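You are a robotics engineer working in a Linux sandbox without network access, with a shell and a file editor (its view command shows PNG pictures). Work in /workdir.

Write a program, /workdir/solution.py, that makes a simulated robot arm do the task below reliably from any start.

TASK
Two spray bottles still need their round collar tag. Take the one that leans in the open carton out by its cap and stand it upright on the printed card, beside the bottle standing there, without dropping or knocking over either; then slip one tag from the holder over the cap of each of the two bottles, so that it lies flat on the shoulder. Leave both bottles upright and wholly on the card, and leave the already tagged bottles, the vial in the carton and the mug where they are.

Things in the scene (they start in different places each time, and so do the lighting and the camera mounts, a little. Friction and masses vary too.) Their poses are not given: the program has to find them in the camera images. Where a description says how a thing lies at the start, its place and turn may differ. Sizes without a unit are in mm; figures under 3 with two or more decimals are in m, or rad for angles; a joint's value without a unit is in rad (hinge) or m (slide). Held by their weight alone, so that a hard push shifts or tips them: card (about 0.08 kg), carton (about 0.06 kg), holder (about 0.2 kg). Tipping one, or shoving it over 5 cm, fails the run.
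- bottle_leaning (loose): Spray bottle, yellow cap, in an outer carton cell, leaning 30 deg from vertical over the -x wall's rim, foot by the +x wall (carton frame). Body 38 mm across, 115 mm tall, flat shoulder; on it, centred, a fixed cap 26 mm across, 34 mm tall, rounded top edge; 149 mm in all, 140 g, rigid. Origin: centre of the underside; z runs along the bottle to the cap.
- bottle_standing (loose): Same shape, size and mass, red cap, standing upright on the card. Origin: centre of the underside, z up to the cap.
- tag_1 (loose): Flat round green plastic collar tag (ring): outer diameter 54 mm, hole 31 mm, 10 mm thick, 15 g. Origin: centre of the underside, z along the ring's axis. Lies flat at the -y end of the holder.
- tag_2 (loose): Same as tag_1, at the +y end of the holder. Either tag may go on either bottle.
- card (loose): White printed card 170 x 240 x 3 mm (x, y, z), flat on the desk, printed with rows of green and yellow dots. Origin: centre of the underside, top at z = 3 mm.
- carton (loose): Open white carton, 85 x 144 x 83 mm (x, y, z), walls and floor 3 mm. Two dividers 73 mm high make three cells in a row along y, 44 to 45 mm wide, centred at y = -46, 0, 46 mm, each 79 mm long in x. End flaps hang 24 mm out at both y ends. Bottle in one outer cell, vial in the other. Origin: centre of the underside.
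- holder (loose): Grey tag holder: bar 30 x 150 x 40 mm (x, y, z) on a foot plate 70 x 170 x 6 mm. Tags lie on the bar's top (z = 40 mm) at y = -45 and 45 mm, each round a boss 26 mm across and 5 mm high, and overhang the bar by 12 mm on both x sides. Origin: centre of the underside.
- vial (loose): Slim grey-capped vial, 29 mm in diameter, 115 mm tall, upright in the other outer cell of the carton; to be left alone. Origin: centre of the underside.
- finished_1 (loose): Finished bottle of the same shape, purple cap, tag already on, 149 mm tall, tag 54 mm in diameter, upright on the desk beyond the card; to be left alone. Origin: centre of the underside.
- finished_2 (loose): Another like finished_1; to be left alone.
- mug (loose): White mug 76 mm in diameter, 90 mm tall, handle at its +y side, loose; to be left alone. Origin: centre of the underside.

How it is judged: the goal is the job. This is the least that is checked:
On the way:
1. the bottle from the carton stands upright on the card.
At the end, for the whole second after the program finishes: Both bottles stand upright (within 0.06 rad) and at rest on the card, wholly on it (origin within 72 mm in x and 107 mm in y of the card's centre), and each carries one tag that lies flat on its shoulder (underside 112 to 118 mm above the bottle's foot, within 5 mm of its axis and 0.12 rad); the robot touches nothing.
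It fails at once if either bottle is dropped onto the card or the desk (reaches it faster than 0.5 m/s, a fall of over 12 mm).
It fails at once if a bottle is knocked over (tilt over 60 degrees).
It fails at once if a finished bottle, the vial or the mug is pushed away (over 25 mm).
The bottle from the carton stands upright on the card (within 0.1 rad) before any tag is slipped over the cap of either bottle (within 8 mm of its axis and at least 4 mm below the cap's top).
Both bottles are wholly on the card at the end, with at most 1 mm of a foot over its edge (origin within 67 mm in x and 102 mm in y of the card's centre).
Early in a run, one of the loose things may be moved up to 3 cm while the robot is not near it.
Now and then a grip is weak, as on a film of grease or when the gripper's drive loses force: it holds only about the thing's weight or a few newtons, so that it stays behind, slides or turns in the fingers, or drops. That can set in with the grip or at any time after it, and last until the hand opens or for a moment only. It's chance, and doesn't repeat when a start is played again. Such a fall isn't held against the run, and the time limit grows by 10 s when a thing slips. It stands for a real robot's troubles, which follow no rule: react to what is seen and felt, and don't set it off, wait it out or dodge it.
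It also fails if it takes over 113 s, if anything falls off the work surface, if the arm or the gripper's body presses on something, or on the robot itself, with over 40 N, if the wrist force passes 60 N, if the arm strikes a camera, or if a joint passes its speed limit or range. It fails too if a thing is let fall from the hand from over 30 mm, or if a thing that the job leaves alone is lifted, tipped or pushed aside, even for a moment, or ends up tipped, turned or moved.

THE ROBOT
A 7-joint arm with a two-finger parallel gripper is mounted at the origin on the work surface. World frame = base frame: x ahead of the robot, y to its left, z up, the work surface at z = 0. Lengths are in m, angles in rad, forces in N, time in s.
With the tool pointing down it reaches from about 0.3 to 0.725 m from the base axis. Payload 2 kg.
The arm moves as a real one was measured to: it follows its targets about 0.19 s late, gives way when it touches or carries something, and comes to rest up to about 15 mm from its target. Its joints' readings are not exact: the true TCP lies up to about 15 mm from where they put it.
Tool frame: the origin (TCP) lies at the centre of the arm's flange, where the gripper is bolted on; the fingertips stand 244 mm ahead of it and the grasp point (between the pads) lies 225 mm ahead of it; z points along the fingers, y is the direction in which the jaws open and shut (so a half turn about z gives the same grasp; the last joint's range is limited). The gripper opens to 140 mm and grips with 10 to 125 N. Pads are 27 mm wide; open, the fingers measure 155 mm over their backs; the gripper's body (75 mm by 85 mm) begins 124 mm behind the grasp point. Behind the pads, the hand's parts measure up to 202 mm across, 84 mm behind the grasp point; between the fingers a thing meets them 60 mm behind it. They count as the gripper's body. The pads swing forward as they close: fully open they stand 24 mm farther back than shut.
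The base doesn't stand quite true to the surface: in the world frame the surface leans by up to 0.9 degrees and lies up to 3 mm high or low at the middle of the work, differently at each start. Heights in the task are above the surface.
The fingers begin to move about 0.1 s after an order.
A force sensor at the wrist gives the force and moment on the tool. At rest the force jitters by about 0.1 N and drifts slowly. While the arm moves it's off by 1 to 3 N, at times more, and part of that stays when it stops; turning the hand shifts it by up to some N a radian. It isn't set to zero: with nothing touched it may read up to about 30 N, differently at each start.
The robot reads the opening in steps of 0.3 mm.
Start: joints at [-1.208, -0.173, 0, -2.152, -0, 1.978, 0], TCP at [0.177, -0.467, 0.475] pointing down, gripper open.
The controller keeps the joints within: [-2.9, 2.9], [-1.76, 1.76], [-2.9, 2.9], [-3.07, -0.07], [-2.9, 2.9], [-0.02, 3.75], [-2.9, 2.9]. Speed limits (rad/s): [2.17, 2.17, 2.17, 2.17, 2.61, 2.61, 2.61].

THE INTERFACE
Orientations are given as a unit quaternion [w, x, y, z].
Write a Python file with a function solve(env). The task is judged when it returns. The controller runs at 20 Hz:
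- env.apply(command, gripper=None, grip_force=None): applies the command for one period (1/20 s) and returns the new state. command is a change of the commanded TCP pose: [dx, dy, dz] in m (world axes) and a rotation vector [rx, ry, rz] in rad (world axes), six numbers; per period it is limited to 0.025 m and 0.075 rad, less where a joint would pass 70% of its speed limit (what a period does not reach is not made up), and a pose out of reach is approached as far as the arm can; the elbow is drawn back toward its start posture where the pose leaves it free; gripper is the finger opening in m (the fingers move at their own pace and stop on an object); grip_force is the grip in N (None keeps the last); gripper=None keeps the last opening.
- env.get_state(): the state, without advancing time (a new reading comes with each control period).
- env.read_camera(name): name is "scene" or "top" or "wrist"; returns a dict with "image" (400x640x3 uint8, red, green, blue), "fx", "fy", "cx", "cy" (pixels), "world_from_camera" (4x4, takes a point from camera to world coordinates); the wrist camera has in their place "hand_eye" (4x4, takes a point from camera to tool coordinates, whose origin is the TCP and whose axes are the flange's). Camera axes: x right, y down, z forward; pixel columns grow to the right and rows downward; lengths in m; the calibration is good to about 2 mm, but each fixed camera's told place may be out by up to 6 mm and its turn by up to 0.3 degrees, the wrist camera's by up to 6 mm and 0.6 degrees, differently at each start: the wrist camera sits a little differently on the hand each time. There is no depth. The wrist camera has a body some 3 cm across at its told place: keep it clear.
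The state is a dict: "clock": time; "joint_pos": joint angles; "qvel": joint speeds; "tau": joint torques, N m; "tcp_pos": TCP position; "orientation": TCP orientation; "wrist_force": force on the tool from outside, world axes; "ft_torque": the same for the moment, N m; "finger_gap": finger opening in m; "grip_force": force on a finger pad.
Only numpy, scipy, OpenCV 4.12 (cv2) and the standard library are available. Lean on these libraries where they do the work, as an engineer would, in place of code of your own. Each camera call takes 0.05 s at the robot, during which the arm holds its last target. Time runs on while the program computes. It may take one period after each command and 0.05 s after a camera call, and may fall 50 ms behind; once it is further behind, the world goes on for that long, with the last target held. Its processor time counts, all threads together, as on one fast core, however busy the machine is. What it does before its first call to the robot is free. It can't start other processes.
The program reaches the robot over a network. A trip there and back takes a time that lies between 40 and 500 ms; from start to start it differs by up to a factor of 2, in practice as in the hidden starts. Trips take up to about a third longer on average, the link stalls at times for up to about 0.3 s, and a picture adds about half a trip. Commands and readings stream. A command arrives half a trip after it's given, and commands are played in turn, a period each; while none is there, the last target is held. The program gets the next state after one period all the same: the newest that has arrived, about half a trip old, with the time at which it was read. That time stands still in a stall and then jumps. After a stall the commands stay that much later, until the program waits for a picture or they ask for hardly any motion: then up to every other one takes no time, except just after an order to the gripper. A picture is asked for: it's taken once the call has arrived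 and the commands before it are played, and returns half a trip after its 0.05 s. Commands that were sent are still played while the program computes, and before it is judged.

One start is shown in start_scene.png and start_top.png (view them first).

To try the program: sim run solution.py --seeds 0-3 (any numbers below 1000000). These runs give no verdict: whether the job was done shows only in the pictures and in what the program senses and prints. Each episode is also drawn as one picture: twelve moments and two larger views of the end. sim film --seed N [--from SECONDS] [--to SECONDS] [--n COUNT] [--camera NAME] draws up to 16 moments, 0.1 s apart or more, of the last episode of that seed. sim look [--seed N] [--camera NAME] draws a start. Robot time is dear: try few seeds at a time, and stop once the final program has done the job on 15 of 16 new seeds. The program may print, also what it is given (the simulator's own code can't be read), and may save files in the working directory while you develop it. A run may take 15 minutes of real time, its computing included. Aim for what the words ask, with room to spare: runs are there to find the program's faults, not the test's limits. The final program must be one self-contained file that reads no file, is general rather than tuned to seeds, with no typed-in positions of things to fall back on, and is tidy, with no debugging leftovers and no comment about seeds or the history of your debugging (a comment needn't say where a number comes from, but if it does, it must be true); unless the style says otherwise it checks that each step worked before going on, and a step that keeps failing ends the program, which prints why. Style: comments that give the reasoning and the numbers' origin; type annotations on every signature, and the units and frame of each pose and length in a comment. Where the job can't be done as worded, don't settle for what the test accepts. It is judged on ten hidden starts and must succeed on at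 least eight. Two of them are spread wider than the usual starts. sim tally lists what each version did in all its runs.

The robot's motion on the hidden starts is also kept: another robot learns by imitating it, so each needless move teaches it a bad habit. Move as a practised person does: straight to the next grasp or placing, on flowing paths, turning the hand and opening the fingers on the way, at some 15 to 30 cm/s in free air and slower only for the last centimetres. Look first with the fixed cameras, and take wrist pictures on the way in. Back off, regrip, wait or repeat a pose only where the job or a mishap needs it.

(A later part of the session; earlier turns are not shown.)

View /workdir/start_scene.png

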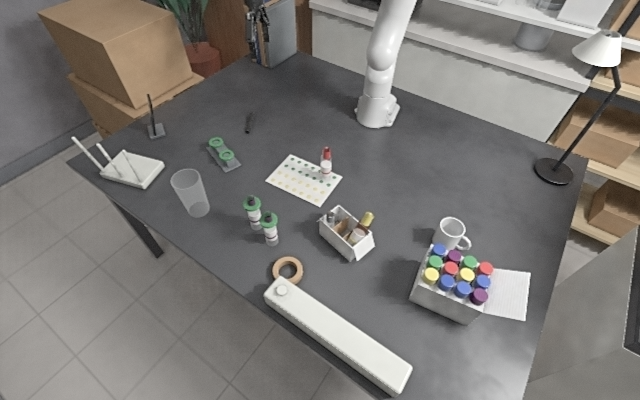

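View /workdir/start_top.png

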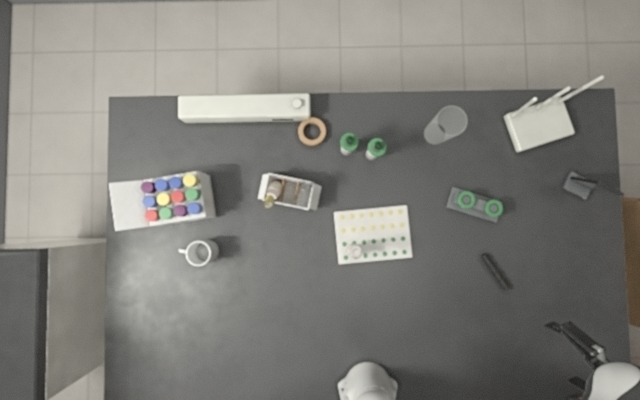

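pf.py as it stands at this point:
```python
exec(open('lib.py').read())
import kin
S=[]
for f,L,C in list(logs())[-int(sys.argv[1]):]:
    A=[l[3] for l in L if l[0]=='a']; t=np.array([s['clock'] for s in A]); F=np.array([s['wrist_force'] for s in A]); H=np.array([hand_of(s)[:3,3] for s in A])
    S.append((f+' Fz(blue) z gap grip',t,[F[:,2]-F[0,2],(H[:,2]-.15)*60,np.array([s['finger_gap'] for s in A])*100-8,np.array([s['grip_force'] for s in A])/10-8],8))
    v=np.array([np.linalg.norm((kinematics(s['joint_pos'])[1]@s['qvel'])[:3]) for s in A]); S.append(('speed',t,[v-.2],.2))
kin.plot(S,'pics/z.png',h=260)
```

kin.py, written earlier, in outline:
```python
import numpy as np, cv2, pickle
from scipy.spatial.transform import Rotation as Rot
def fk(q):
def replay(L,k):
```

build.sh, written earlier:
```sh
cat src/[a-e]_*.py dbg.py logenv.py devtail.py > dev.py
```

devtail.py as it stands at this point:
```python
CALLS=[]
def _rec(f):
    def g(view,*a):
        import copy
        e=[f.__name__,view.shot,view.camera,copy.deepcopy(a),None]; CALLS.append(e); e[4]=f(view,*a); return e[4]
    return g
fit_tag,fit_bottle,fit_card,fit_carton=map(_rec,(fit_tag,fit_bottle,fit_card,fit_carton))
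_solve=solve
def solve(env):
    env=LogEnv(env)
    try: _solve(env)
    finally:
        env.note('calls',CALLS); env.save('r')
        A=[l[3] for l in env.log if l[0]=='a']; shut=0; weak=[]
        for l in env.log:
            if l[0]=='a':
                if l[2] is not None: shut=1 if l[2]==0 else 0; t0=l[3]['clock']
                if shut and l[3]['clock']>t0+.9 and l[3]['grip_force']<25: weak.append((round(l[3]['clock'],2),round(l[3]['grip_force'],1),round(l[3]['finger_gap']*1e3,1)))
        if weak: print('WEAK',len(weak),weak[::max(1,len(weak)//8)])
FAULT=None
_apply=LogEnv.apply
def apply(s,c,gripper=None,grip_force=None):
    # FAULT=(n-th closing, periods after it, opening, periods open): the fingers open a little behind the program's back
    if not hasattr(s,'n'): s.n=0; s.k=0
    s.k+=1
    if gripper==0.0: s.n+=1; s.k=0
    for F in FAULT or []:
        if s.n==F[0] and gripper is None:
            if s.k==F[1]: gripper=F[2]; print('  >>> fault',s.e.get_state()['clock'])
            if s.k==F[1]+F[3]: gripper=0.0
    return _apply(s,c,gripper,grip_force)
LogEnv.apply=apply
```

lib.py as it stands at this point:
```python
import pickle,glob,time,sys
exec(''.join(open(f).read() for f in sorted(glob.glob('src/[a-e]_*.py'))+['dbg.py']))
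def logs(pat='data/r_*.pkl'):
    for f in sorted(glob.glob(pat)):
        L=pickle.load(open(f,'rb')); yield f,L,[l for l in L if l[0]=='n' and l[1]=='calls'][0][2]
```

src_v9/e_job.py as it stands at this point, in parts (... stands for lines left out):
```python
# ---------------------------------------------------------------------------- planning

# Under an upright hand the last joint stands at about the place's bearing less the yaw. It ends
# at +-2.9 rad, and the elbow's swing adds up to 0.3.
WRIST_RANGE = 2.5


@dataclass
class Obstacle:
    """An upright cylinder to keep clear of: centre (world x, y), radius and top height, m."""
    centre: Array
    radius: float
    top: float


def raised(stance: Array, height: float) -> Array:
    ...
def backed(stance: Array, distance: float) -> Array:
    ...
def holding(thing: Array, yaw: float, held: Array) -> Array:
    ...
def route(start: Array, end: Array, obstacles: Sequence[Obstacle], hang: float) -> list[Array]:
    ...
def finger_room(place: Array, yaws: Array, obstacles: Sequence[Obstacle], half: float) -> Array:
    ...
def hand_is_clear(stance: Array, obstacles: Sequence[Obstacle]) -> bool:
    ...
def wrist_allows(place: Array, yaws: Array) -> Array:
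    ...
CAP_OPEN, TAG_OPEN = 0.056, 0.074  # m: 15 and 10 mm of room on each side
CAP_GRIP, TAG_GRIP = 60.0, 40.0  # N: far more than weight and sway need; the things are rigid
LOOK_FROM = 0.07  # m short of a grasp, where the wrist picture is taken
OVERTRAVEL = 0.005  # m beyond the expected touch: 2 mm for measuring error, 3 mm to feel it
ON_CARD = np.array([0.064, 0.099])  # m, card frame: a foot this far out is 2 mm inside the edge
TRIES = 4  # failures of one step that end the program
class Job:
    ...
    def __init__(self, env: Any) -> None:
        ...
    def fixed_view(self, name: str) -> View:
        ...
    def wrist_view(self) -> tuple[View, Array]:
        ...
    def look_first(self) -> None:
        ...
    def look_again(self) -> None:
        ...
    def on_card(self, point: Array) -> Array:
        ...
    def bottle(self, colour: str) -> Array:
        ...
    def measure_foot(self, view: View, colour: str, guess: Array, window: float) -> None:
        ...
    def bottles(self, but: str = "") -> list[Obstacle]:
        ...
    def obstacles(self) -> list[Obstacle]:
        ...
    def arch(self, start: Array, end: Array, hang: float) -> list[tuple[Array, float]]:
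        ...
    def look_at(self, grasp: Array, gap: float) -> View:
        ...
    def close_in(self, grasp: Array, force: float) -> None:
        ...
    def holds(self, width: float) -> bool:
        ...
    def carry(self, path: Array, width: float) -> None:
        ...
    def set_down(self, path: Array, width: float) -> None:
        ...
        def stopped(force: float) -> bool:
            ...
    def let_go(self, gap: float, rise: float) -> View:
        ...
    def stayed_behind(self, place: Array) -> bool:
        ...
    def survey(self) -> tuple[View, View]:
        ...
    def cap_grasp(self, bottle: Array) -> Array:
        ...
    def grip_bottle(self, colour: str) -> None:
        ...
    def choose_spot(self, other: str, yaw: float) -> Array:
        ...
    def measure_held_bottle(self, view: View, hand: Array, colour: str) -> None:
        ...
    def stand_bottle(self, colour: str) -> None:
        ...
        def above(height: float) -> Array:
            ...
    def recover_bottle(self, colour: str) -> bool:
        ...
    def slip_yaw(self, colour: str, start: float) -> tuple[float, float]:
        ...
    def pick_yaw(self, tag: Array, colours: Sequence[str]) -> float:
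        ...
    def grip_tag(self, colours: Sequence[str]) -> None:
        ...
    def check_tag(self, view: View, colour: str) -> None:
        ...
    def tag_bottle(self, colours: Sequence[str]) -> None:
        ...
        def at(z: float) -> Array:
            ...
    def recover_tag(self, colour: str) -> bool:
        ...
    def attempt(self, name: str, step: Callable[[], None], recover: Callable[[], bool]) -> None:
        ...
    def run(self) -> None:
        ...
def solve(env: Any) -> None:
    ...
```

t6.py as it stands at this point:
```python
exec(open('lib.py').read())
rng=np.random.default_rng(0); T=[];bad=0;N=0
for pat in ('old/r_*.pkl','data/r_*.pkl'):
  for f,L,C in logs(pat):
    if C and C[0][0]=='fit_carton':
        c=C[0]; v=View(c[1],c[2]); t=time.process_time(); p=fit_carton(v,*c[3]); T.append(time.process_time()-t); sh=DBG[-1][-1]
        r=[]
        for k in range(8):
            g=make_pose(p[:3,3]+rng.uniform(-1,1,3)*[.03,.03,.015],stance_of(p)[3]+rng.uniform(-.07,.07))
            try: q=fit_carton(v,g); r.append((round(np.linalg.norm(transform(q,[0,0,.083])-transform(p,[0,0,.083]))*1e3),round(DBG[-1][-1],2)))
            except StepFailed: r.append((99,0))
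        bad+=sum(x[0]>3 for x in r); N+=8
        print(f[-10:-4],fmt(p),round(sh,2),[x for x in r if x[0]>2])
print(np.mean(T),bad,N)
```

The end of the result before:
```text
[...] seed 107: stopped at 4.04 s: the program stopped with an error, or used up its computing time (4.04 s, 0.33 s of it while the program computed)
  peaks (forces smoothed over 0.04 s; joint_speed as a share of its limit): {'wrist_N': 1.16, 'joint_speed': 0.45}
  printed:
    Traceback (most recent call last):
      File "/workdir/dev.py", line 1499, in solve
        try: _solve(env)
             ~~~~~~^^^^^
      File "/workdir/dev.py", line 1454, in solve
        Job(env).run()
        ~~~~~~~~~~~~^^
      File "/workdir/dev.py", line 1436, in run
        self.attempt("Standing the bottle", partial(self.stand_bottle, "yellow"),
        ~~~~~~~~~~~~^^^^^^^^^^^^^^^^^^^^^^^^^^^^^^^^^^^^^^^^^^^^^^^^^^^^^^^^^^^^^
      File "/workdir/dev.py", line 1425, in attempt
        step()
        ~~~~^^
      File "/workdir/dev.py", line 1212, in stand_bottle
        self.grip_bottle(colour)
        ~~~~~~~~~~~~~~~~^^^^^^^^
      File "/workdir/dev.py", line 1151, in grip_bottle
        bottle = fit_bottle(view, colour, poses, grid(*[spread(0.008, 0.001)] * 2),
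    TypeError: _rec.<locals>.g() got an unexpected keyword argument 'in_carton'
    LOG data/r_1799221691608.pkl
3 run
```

```bash
cd /workdir; sed -i 's/def g(view,\*a):/def g(view,*a,**k):/; s/e\[4\]=f(view,\*a);/e[4]=f(view,*a,**k);/' devtail.py; sh build.sh; rm data/r_*; sim run dev.py --seeds 103,104,107 2>&1| grep -v drawn | cut -c1-190
```

```text
seed 103: ran (39.38 s, 0.59 s of it while the program computed)
  peaks (forces smoothed over 0.04 s; joint_speed as a share of its limit): {'wrist_N': 5.63, 'joint_speed': 0.4}
  printed:
      cap [632.6 187.    3.9   9.2  -1.5   0.4] [-42.7  46.6 126.   -0.  -30.6  -0.1] [0.11 0.79]
      grasp 7.75 [ 0.49 -0.93 -1.6 ]
      held [ -1.7  -0.2 -11.4   0.    0.5   0.1] [0.16 0.78]
      foot red [  3.41 -39.67   3.  ] [  4. -38.   3.] [ 604.9 -122.4   -0.5    4.5   -1.4   -1. ] [0.29 0.84]
      set down 13.85 [-0.24  1.76 -3.06] 1.7
      foot yellow [ 5.12 56.51  3.  ] [ 5. 55.  3.] [ 605.3 -122.7    3.9    4.5   -1.5   -0.9] [0.12 0.83]
      tag [ 552.  -340.9   38.7    4.5   -1.6    0. ] [ 567.19 -329.59   39.55] 81.02386512849486 [0.21 0.79]
      grasp 20.1667 [-1.13 -1.54  0.02]
      held [ 1.7  0.1 -7.6  0.   0.   0.5] [0.21 0.67] [ 603.8 -121.5   -2.     4.4   -1.    -0.8] 81.00769484061522 [-0.03 -0.69 -4.71  0.01  0.    0.  ]
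      aligned 23.9583 0.0 [-0.06  0.46 20.68]
      set down 25.4833 [ 0.42 -0.13  0.78] 6.4
      seated [ 1.6 -1.6  0.8 -0.  -1.   4.3] 27.15 [0.18 0.75]
      tag [ 535.7 -429.    36.8    4.5   -1.6    0.5] [ 550.41 -419.87   39.55] 81.02386512849486 [0.22 0.92]
      grasp 30.975 [-0.45 -0.91  0.  ]
      held [-0.   0.1 -7.9  0.   0.2  0.3] [0.21 0.71] [ 603.  -122.6   -3.6    4.4   -0.9   -0.9] 81.01193814443981 [-0.48 -0.47 -3.84  0.    0.    0.  ]
      aligned 34.6333 0.0 [-0.49 -0.17 20.34]
      set down 36.1917 [-0.37 -0.33 -0.6 ] 11.4
      seated [ 0.5 -1.8 -0.7 -0.  -1.9  1. ] 37.875 [0.17 0.89]
    Both bottles stand on the card, each with a tag flat on its shoulder.
    LOG data/r_1799221794210.pkl
seed 104: ran (44.16 s, 0.7 s of it while the program computed)
  peaks (forces smoothed over 0.04 s; joint_speed as a share of its limit): {'wrist_N': 8.57, 'joint_speed': 0.52}
  printed:
      cap [536.4 261.4   3.4 -11.8  -0.3   0.8] [-43.  -46.1 126.8  -0.  -30.3   0.4] [0.13 0.87]
      grasp 7.275 [ 0.11 -1.79 -0.12]
      held [-1.4 -0.4 -9.9 -0.   0.2  0. ] [0.22 0.75]
      foot red [45.2  48.84  3.  ] [49. 53.  3.] [654.9  65.8  -2.2  -5.5  -0.6  -0.3] [0.21 0.69]
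      set down 13.625 [-0.46 -1.41 -2.36] 2.3
      foot yellow [ 30.65 -38.55   3.  ] [ 30. -35.   3.] [655.1  66.    3.9  -5.5  -0.7  -0.3] [0.21 0.9 ]
      tag [ 530.4 -286.9   36.7   -5.5   -1.3    0.6] [ 545.37 -277.4    37.76] 68.53290917218708 [0.22 0.62]
      grasp 19.9417 [-0.61  1.15 -0.02]
      held [ 1.1  0.1 -7.8 -0.   0.2 -0.1] [0.22 0.78] [654.9  66.3  -0.4  -5.6  -0.7  -0.5] 68.53145750081954 [-0.39 -0.31 -3.16 -0.   -0.   -0.  ]
      aligned 24.2333 0.14 [-0.81 -1.   17.1 ]
      creeping
      set down 27.425 [ 1.06  0.06 -3.69] 2.5
      seated [ 1.7 -0.9 -2.2  0.   1.   3.5] 29.15 [0.17 0.88]
      tag [ 509.9 -376.3   39.3   -5.5   -0.5   -0.3] [ 527.15 -365.2    37.76] 68.53290917218708 [0.21 0.68]
      grasp 33.575 [-1.13  0.13  0.  ]
      held [  1.8  -0.1 -11.9   0.    0.3   0.2] [0.2  0.82] [654.6  65.4  -1.8  -5.6  -0.4  -0.6] 62.800608384191094 [-0.2  -2.17  2.15  0.    0.    0.  ]
      aligned 37.6917 0.19 [-1.05 -0.02 13.05]
      creeping
      set down 40.9417 [ 0.85 -0.72 -2.43] 2.1
      seated [ 0.5 -0.6 -2.5 -0.1 -3.8  3.7] 42.6333 [0.18 0.75]
    Both bottles stand on the card, each with a tag flat on its shoulder.
    LOG data/r_1799221810936.pkl
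    WEAK 74 [(20.95, 11.6, 52.1), (21.39, 11.5, 52.1), (21.84, 11.6, 52.1), (22.27, 11.5, 52.1), (22.74, 11.5, 52.1), (23.78, 11.5, 52.1), (24.23, 11.5, 52.1), (24.68, 11.5, 52.1), (25.13, 1
seed 107: ran (35.35 s, 0.53 s of it while the program computed)
  peaks (forces smoothed over 0.04 s; joint_speed as a share of its limit): {'wrist_N': 6.2, 'joint_speed': 0.45}
  printed:
      cap [ 505.4 -362.2    2.9   -5.2    0.5   -1.7] [-43.7 -45.8 127.2  -0.  -30.2   0. ] [0.17 0.8 ]
      grasp 5.45 [ 0.6   1.28 -0.86]
      held [ -0.3  -0.4 -14.7  -0.    0.2   0.3] [0.26 0.7 ]
      foot red [-24.59  30.14   3.  ] [-17.67  36.69   3.  ] [631.5  44.1   0.5   3.3  -0.3  -1.6] [0.18 0.5 ]
      set down 11.375 [-1.11 -1.26 -3.58] 4.2
      foot yellow [-25.36 -57.02   3.  ] [-25. -55.   3.] [631.5  43.7   1.    3.2  -0.3  -1.5] [0.21 0.83]
      tag [514.6 251.6  42.9   3.2   0.3  -1.9] [521.75 245.1   40.49] -77.8152581375319 [0.24 0.9 ]
      grasp 17.0833 [-1.61 -0.05 -0.01]
      held [  0.1  -0.6 -11.   -0.    0.6  -0.1] [0.22 0.72] [630.2  45.6   1.    3.3  -0.1  -1. ] -77.81744688978443 [-0.05  0.63  4.09  0.    0.   -0.  ]
      aligned 20.4583 0.0 [-0.3  0.5 12.9]
      set down 21.9917 [ 0.52  0.62 -2.42] 3.0
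      seated [ 1.6 -0.5  0.2  0.  -2.4 -0.2] 23.525 [0.2  0.82]
      tag [497.4 340.   39.3   3.2  -0.2  -1.5] [506.13 331.34  40.49] -77.8152581375319 [0.24 0.85]
      grasp 27.1833 [ 0.26  0.16 -0.  ]
      held [-2.3 -0.3 -5.3  0.   0.5  0.2] [0.22 0.72] [631.7  47.    1.6   3.3  -0.4  -0.5] -83.54540207657912 [ 0.97 -2.67 -0.95 -0.    0.    0.  ]
      aligned 30.65 0.21 [ 0.03  1.4  11.24]
      set down 32.3583 [0.48 0.6  0.69] 3.3
      seated [ 0.6 -1.9  0.6 -0.1  1.3 -5.7] 33.8917 [0.2  0.81]
    Both bottles stand on the card, each with a tag flat on its shoulder.
    LOG data/r_1799221786317.pkl
3 run
```

```bash
cd /workdir; python pf.py 3; cat > t12.py <<'E'
exec(open('lib.py').read())
for f,L,C in logs('data/r_1799221810936.pkl'):
    A=[l[3] for l in L if l[0]=='a']
    for s in A[::2]:
        if 24<s['clock']<27.8: print(round(s['clock'],2),fmt(hand_of(s))[:3],(s['wrist_force']-A[0]['wrist_force']).round(1),round(s['grip_force']))
E
python t12.py
```

View /workdir/pics/z.png

```text
24.08 [700.  110.7 183.2] [-1.5  0.4 -0.4] 12
24.18 [700.1 110.4 183.1] [-1.6  0.6 -0.2] 12
24.28 [700.8 110.1 182.4] [-1.6  0.4  0.2] 12
24.38 [701.7 109.9 180.6] [-0.9  0.5 -0.1] 12
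24.49 [703.1 109.7 176.7] [-1.1  1.2 -0. ] 12
24.59 [704.  109.5 172.1] [-1.7  0.7 -0.5] 12
24.68 [704.3 109.5 168. ] [-1.2  0.3 -0.2] 12
24.78 [704.4 109.5 165.3] [-1.2  0.1 -0.6] 12
24.89 [704.8 109.8 163.8] [-1.5  0.7 -0.4] 12
24.98 [705.  110.  161.8] [-1.8  1.1  0.2] 12
25.08 [704.9 110.2 158.6] [-1.4  0.1  0.3] 12
25.18 [704.9 110.4 155.2] [-1.4  0.8  0.4] 12
25.27 [705.4 110.8 154.8] [-2.4  0.7  4.9] 43
25.38 [705.2 110.9 151.4] [-1.7  1.1  0.7] 43
25.49 [704.1 110.8 144.1] [-0.7  1.8 -0.6] 43
25.56 [703.8 110.6 139.7] [-1.   0.2 -1.7] 43
25.68 [703.5 110.4 133.9] [-1.8  0.7 -0.3] 43
25.79 [703.5 110.3 130.7] [-1.7  1.1 -1.1] 43
25.88 [703.3 110.2 129.2] [-1.2  0.6 -0.9] 43
25.97 [703.4 110.2 128. ] [-0.8  0.5 -0. ] 43
26.08 [703.3 110.2 125.6] [-0.9  0.4 -0. ] 43
26.16 [703.2 110.2 124. ] [-1.2  0.3 -0.4] 43
26.28 [703.1 110.1 122.2] [-1.2  0.9 -0.6] 43
26.36 [703.3 110.2 122.1] [-1.   0.7  0.1] 43
26.46 [703.4 110.2 122.1] [-1.3  0.8  0.1] 43
26.57 [703.4 110.2 122. ] [-1.   0.5  0.3] 43
26.69 [703.5 110.2 122. ] [-1.2  0.7  0.6] 43
26.77 [703.5 110.2 122. ] [-1.2  0.7  0.7] 43
26.85 [703.5 110.3 122. ] [-1.3  0.6  0.7] 43
26.98 [703.6 110.3 122. ] [-1.3  0.7  0.6] 43
27.08 [703.6 110.3 122. ] [-1.2  0.8  0.6] 43
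27.18 [703.6 110.3 122. ] [-1.1  0.7  0.8] 43
27.27 [703.7 110.3 122. ] [-1.3  0.9  0.9] 43
27.38 [703.9 110.4 121.9] [-1.4  0.5  1.7] 43
27.47 [704.2 110.7 121.8] [-1.4  1.   3.1] 43
27.58 [704.3 111.  121.8] [-2.1  0.7  4.2] 43
27.68 [704.4 111.  121.7] [-2.1  0.6  5.3] 43
27.78 [704.4 111.  121.7] [-2.4  0.3  6.8] 43
```

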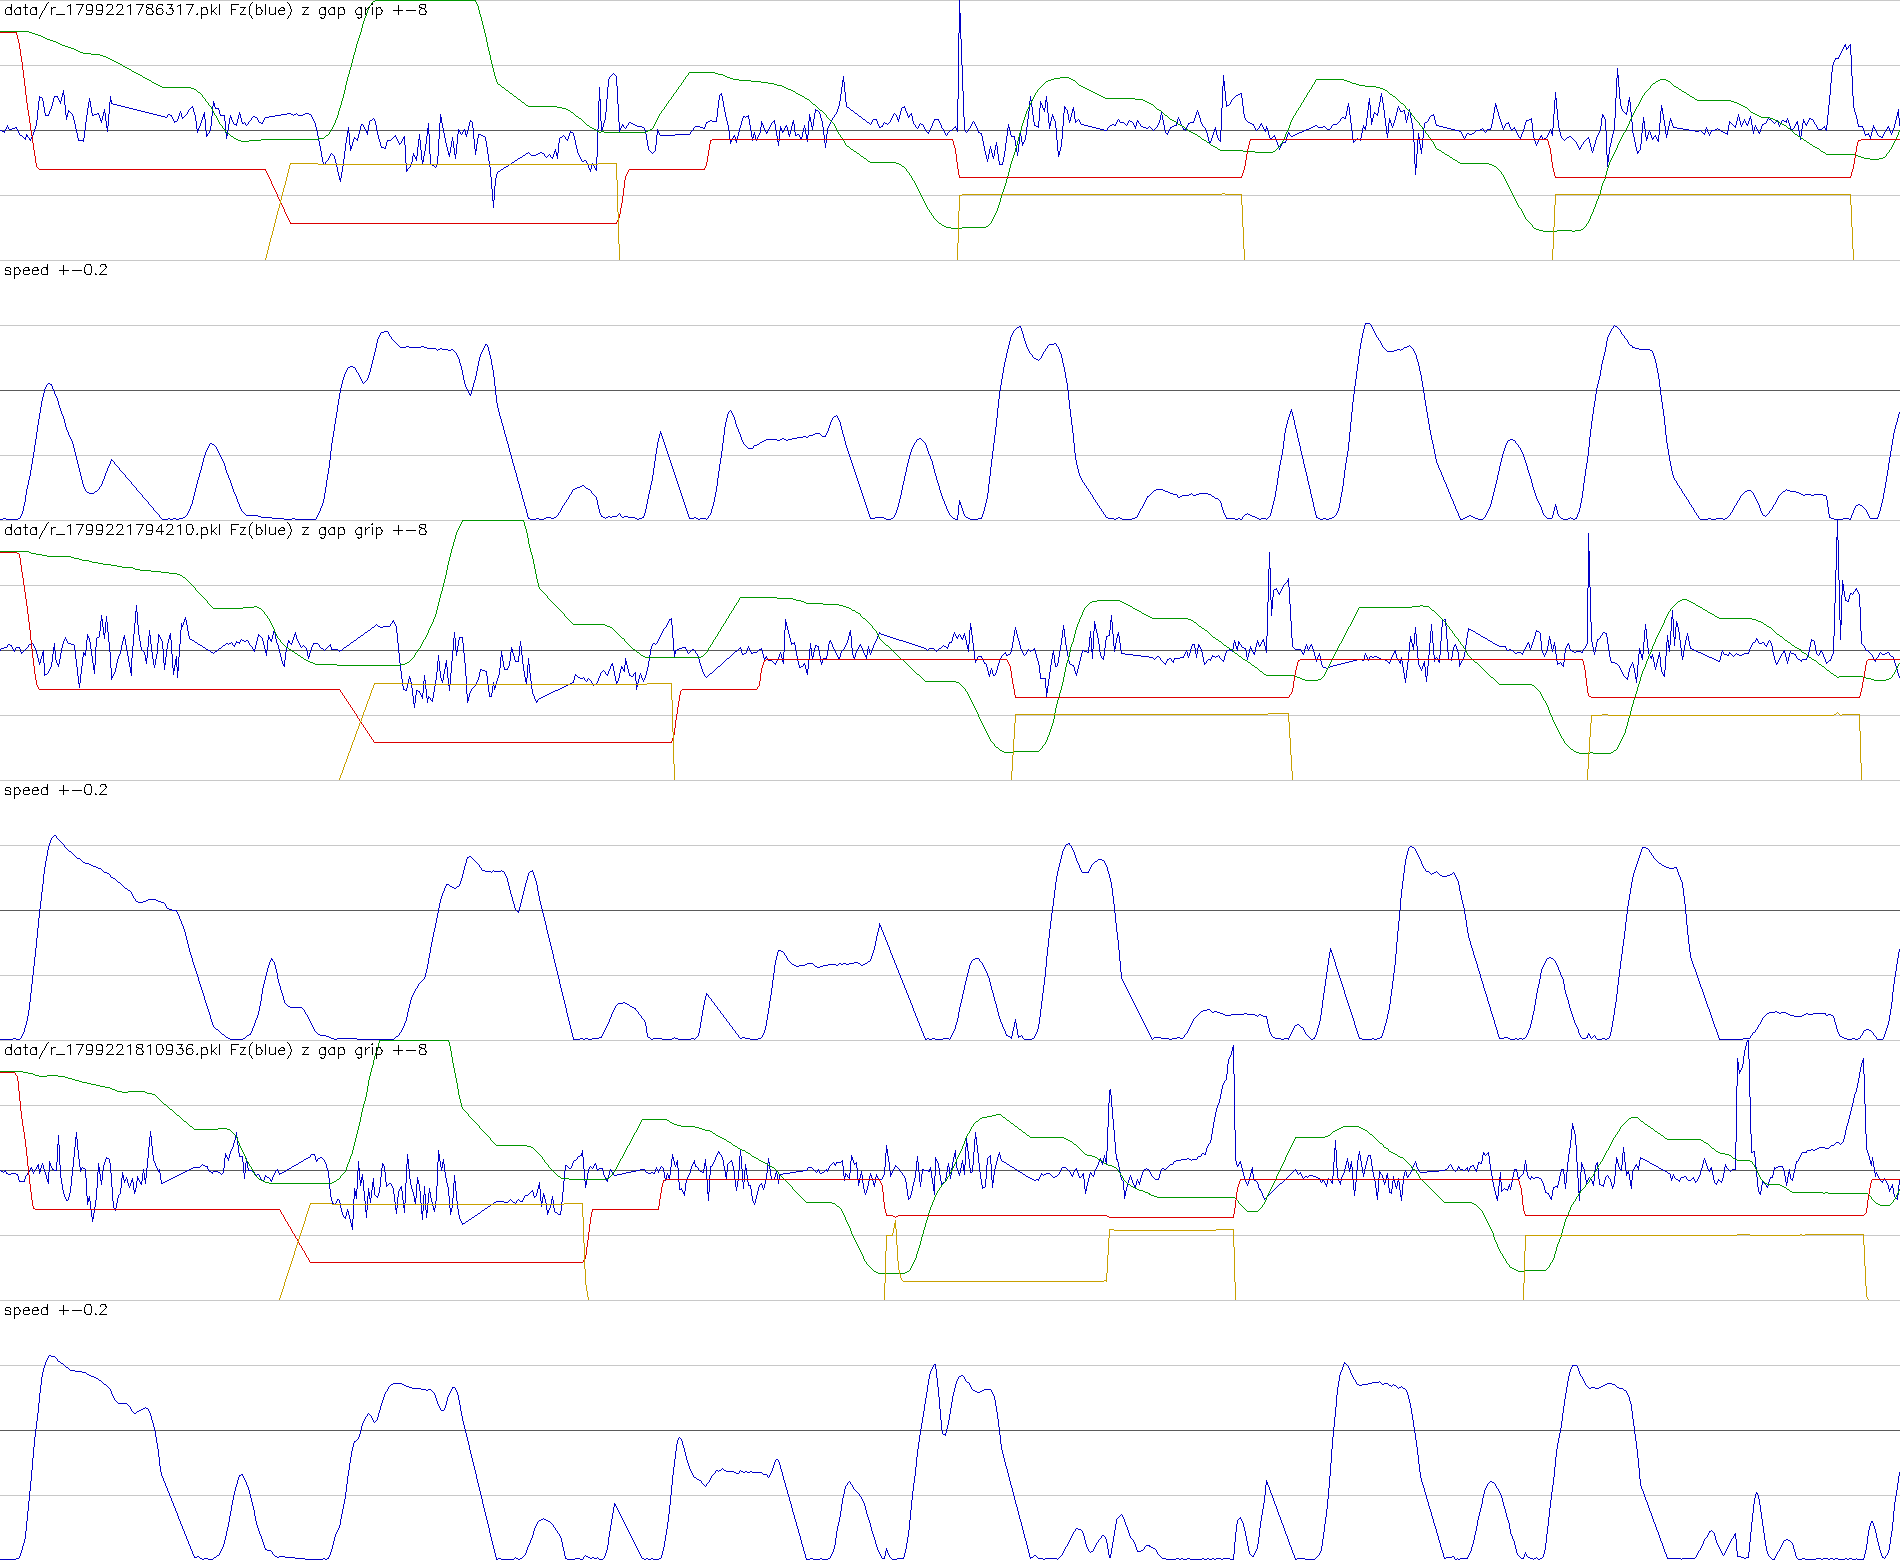

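```bash
cd /workdir; cat > rp2.py <<'E'
import pickle,glob,sys,io,contextlib
def load(src):
    G={}; exec(''.join(open(f).read() for f in sorted(glob.glob(src+'/[a-e]_*.py'))+['dbg.py']).replace('@dataclass\nclass Obstacle:','class Obstacle(__import__("typing").NamedTuple):'),G); return G
import numpy as np
class End(Exception): pass
class Rep:
    def __init__(s,L): s.L=[l for l in L if l[0] in 'ac']; s.i=0; s.st=s.L[0][4]
    def get_state(s): return s.st
    def apply(s,c,gripper=None,grip_force=None):
        if s.i>=len(s.L) or s.L[s.i][0]!='a': raise End
        s.st=s.L[s.i][3]; s.i+=1; return s.st
    def read_camera(s,n):
        if s.i>=len(s.L) or s.L[s.i][0]!='c': raise End
        l=s.L[s.i]; s.i+=1; s.st=l[3]; return l[2]
def replay(G,f):
    L=pickle.load(open(f,'rb')); job=G['Job'](Rep(L)); arm=job.arm; R=[]; st=arm.step; pic=arm.picture
    def step(*a,**k): st(*a,**k); R.append(dict(t=arm.state['clock'],goal=arm.goal.copy(),trim=arm.trail[-1][3:].copy(),hand=arm.hand,sl=arm.sliding.copy(),F=arm.state['wrist_force'],gap=arm.gap,pic=0,s=arm.state,sent=arm.sent.copy(),j=arm.joints.copy()))
    def picture(n):
        r=pic(n)
        if R: R[-1]['pic']=1
        return r
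    arm.step=step; arm.picture=picture
    try:
        with contextlib.redirect_stdout(io.StringIO()): job.run()
    except End: print('diverged',len(R))
    except G['StepFailed']: pass
    return R
if __name__=='__main__':
    import kin; S=[]; ALL=[]
    for src,pat in (('src','data/r_*'),('src_v9','old9/r_*')):
        G=load(src)
        for f in sorted(glob.glob(pat)):
            R=replay(G,f); ALL.append((f,R))
    pickle.dump(ALL,open('rep.pkl','wb'))
E
python rp2.py; cat > t13.py <<'E'
import pickle,numpy as np
np.set_printoptions(precision=1,suppress=True,linewidth=220)
for f,R in pickle.load(open('rep.pkl','rb')):
    for k,r in enumerate(R):
        if r['pic'] and .049<r['gap']<.054 and r['goal'][2]<.21 and k+25<len(R):
            j=k+1
            while j<len(R) and R[j]['gap']<.054 and not R[j]['pic']: j+=1
            D=R[k+1:j]; g=D[-1]['goal']; rad=g[:2]/np.linalg.norm(g[:2]); M=np.array([rad,[-rad[1],rad[0]]])
            z0=D[0]['hand'][2,3]; o=''
            for dz in (-1,.005,.012,.02,.026,.035,.048):
                i=next((i for i,d in enumerate(D) if d['hand'][2,3]<z0-dz),len(D)-1)
                tr=D[i-9]['trim'] if i>=9 else R[k]['trim']; gg=g if dz>0 else R[k]['goal']
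                e=M@(D[i]['hand'][:2,3]-gg[:2])*1e3; o+=' |%4.1f %4.1f (%4.1f %4.1f)'%(*e,*(e-M@tr[:2]*1e3))
            print(f[-10:-4],'%.2f'%np.linalg.norm(g[:2]),o)
E
python t13.py
```

```text
786317 0.61  |-0.6  0.8 (-0.7 -1.3) | 0.9  1.4 ( 0.5 -0.3) | 0.9  1.3 ( 0.4 -0.3) | 0.8  1.2 ( 0.5 -0.4) | 0.6  1.0 ( 0.6 -0.5) | 0.4  0.9 ( 0.6 -0.5) | 0.1  0.6 ( 0.5 -0.6)
786317 0.61  |-0.4 -0.0 (-0.2 -2.1) |-0.1  1.8 (-0.1 -0.2) | 0.0  1.0 (-0.0 -0.8) | 0.2  1.3 ( 0.4 -0.4) | 0.1  1.2 ( 0.3 -0.4) | 0.0  1.0 ( 0.2 -0.5) | 0.0  0.7 ( 0.4 -0.5)
794210 0.61  |-0.1 -0.5 ( 0.7 -0.1) |-0.8  0.6 ( 0.0  1.1) |-0.8  0.2 ( 0.1  0.7) |-0.7  0.1 ( 0.3  0.6) |-0.6  0.2 ( 0.4  0.5) |-0.5  0.1 ( 0.5  0.4) |-0.3  0.0 ( 0.7  0.2)
794210 0.63  |-0.8 -0.6 ( 0.4  1.7) |-1.2 -0.6 (-0.2  1.4) |-1.1 -0.7 (-0.2  1.2) |-1.0 -0.6 (-0.0  1.1) |-0.9 -0.5 ( 0.0  0.9) |-0.6 -0.3 ( 0.2  0.8) |-0.4 -0.4 ( 0.4  0.6)
810936 0.71  |-2.9 -0.5 (-2.3 -0.7) | 0.0 -0.8 (-1.1 -0.9) | 1.1 -1.2 (-0.3 -1.4) | 1.9 -0.9 ( 0.3 -1.6) | 1.8 -0.5 ( 0.8 -1.6) | 1.2  0.0 ( 0.9 -1.5) | 0.5 -0.2 ( 0.6 -1.8)
810936 0.68  |-2.6 -1.4 (-1.1 -0.1) | 0.1 -0.3 (-0.1  0.6) | 0.5 -0.8 ( 0.1  0.0) | 1.3 -0.9 ( 0.9 -0.7) | 2.9 -0.4 ( 3.1 -0.7) | 1.3 -0.5 ( 1.5 -0.9) | 0.2 -0.6 ( 0.8 -1.1)
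008828 0.57  |-2.1 -0.1 ( 1.4 -2.3) |-3.0  4.1 (-0.4  1.9) |-4.6  3.7 (-2.3  1.4) |-4.4  2.9 (-2.5  1.1) | 1.5  0.2 ( 0.9  0.8) | 1.4 -0.1 ( 0.8  0.6) | 1.2 -0.2 ( 1.2  0.5)
008828 0.56  |-0.9 -0.6 ( 0.9 -2.9) |-1.2  2.7 ( 0.1  0.2) | 0.1  0.5 ( 0.5  0.3) | 0.3  0.1 ( 0.6  0.1) | 0.4 -0.1 ( 0.7  0.0) | 0.5 -0.3 ( 1.0 -0.1) | 0.3 -0.5 ( 1.0 -0.3)
010299 0.59  |-1.2  1.2 ( 0.8 -1.2) |-1.6  3.7 (-0.3  1.8) |-1.9  2.9 (-0.7  1.2) |-0.5  1.1 ( 0.1  1.2) |-0.3  0.8 ( 0.1  1.0) |-0.2  0.5 ( 0.4  0.8) |-0.1  0.2 ( 0.7  0.6)
010299 0.59  |-1.4  0.4 ( 0.7 -1.5) |-3.6  3.2 (-2.1  1.5) |-2.4  3.1 (-1.1  1.5) | 0.1  1.1 (-0.1  0.8) | 0.4  0.8 ( 0.1  0.7) | 0.6  0.4 ( 0.3  0.4) | 0.4  0.3 ( 0.7  0.3)
010976 0.61  |-0.6 -0.7 (-0.4  0.4) | 0.7 -0.2 ( 0.6  0.7) | 0.5 -1.5 ( 0.3 -0.7) | 0.3 -1.5 ( 0.3 -0.9) | 0.1 -1.2 ( 0.3 -0.9) |-0.0 -0.8 ( 0.3 -1.1) |-0.0 -0.4 ( 0.4 -1.3)
010976 0.61  |-0.8 -0.6 ( 0.2  1.1) |-0.1 -0.2 ( 0.6  1.4) |-0.4  0.1 ( 0.2  1.5) |-0.8  0.1 (-0.0  1.4) |-0.9  0.1 ( 0.1  1.1) |-0.6 -0.1 ( 0.2  0.8) |-0.3 -0.2 ( 0.2  0.5)
019783 0.59  |-0.0 -0.3 ( 0.7 -0.0) |-2.5  0.1 (-1.5  0.5) |-2.1  0.9 (-1.2  1.3) |-0.8  0.7 ( 0.1  1.1) |-0.5  0.2 ( 0.2  0.6) | 0.0 -0.2 ( 0.5  0.4) | 0.1 -0.3 ( 0.8  0.2)
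019783 0.63  |-0.8 -0.7 ( 0.4  1.7) |-1.4 -1.3 (-0.4  0.8) |-1.3  0.2 (-0.4  2.0) |-1.2 -0.3 (-0.5  0.7) |-0.4 -0.9 ( 0.2  0.6) |-0.3 -1.3 ( 0.2  0.3) | 0.0 -1.0 ( 0.6  0.1)
105773 0.46  |-1.0  3.6 ( 0.8  1.2) |-1.0  0.9 ( 0.4  0.2) |-0.5 -0.9 ( 0.7 -1.1) | 0.2 -0.3 ( 1.2 -1.0) | 0.0  0.2 ( 1.0 -1.0) | 0.0  0.2 ( 0.9 -1.1) | 0.2  0.0 ( 1.3 -1.2)
105773 0.46  |-0.9  3.2 ( 0.4  0.5) |-0.5  0.8 ( 0.4 -0.2) |-0.1 -0.8 ( 0.7 -1.3) | 0.1 -0.6 ( 1.1 -1.3) | 0.1  0.0 ( 1.1 -1.2) |-0.0  0.3 ( 0.8 -1.2) |-0.0  0.1 ( 1.0 -1.4)
113315 0.68  |-3.2 -0.3 (-2.5  0.1) | 0.3 -0.3 (-0.7 -0.0) | 0.4 -1.5 (-1.0 -1.3) | 0.5 -1.1 (-0.4 -0.9) | 0.1 -0.9 (-0.4 -1.0) |-0.0 -0.8 (-0.4 -1.5) | 0.0 -0.6 (-0.2 -1.5)
113315 0.68  |-2.8  0.3 (-2.3  0.8) |-0.7 -0.1 (-1.7  0.6) | 0.1 -1.1 (-1.3 -0.3) | 0.5 -0.8 (-0.4 -0.5) | 0.1 -0.8 (-0.6 -0.7) |-0.1 -0.8 (-0.6 -0.9) |-0.1 -0.6 (-0.4 -1.0)
122210 0.71  |-3.3 -0.9 (-2.3 -0.5) |-0.5  0.9 (-1.4  1.2) |-1.3  1.6 (-2.5  1.8) | 1.1 -0.8 (-0.3 -0.2) | 1.2 -1.0 (-0.3 -0.4) | 1.4 -1.2 (-0.1 -0.9) | 1.3 -1.6 ( 0.1 -1.5)
122210 0.68  |-2.7 -1.4 (-1.1 -0.0) |-1.3 -1.0 (-1.5  0.0) |-1.0 -0.7 (-1.5  0.2) | 0.1 -1.9 (-0.8 -1.2) | 2.3 -2.4 ( 4.4 -2.5) | 2.3 -2.4 ( 4.4 -2.5) | 2.3 -2.4 ( 4.4 -2.5)
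158874 0.69  |-3.5 -2.2 (-2.8 -4.0) |-0.5  0.9 (-1.7 -2.2) | 1.2  1.6 (-0.8 -1.8) | 1.6  1.7 (-0.1 -1.7) | 1.6  1.6 (-0.1 -1.6) | 1.4  1.6 ( 0.1 -1.5) | 0.8  1.5 ( 0.0 -1.3)
158874 0.61  |-0.3  0.0 (-0.2 -2.0) |-0.2  1.2 (-0.3 -0.8) | 0.0 -0.1 (-0.1 -1.9) | 0.5  1.1 ( 0.4 -0.9) | 0.4  1.2 ( 0.3 -0.9) | 0.3  1.1 ( 0.3 -0.9) | 0.1  0.6 ( 0.3 -1.0)
```

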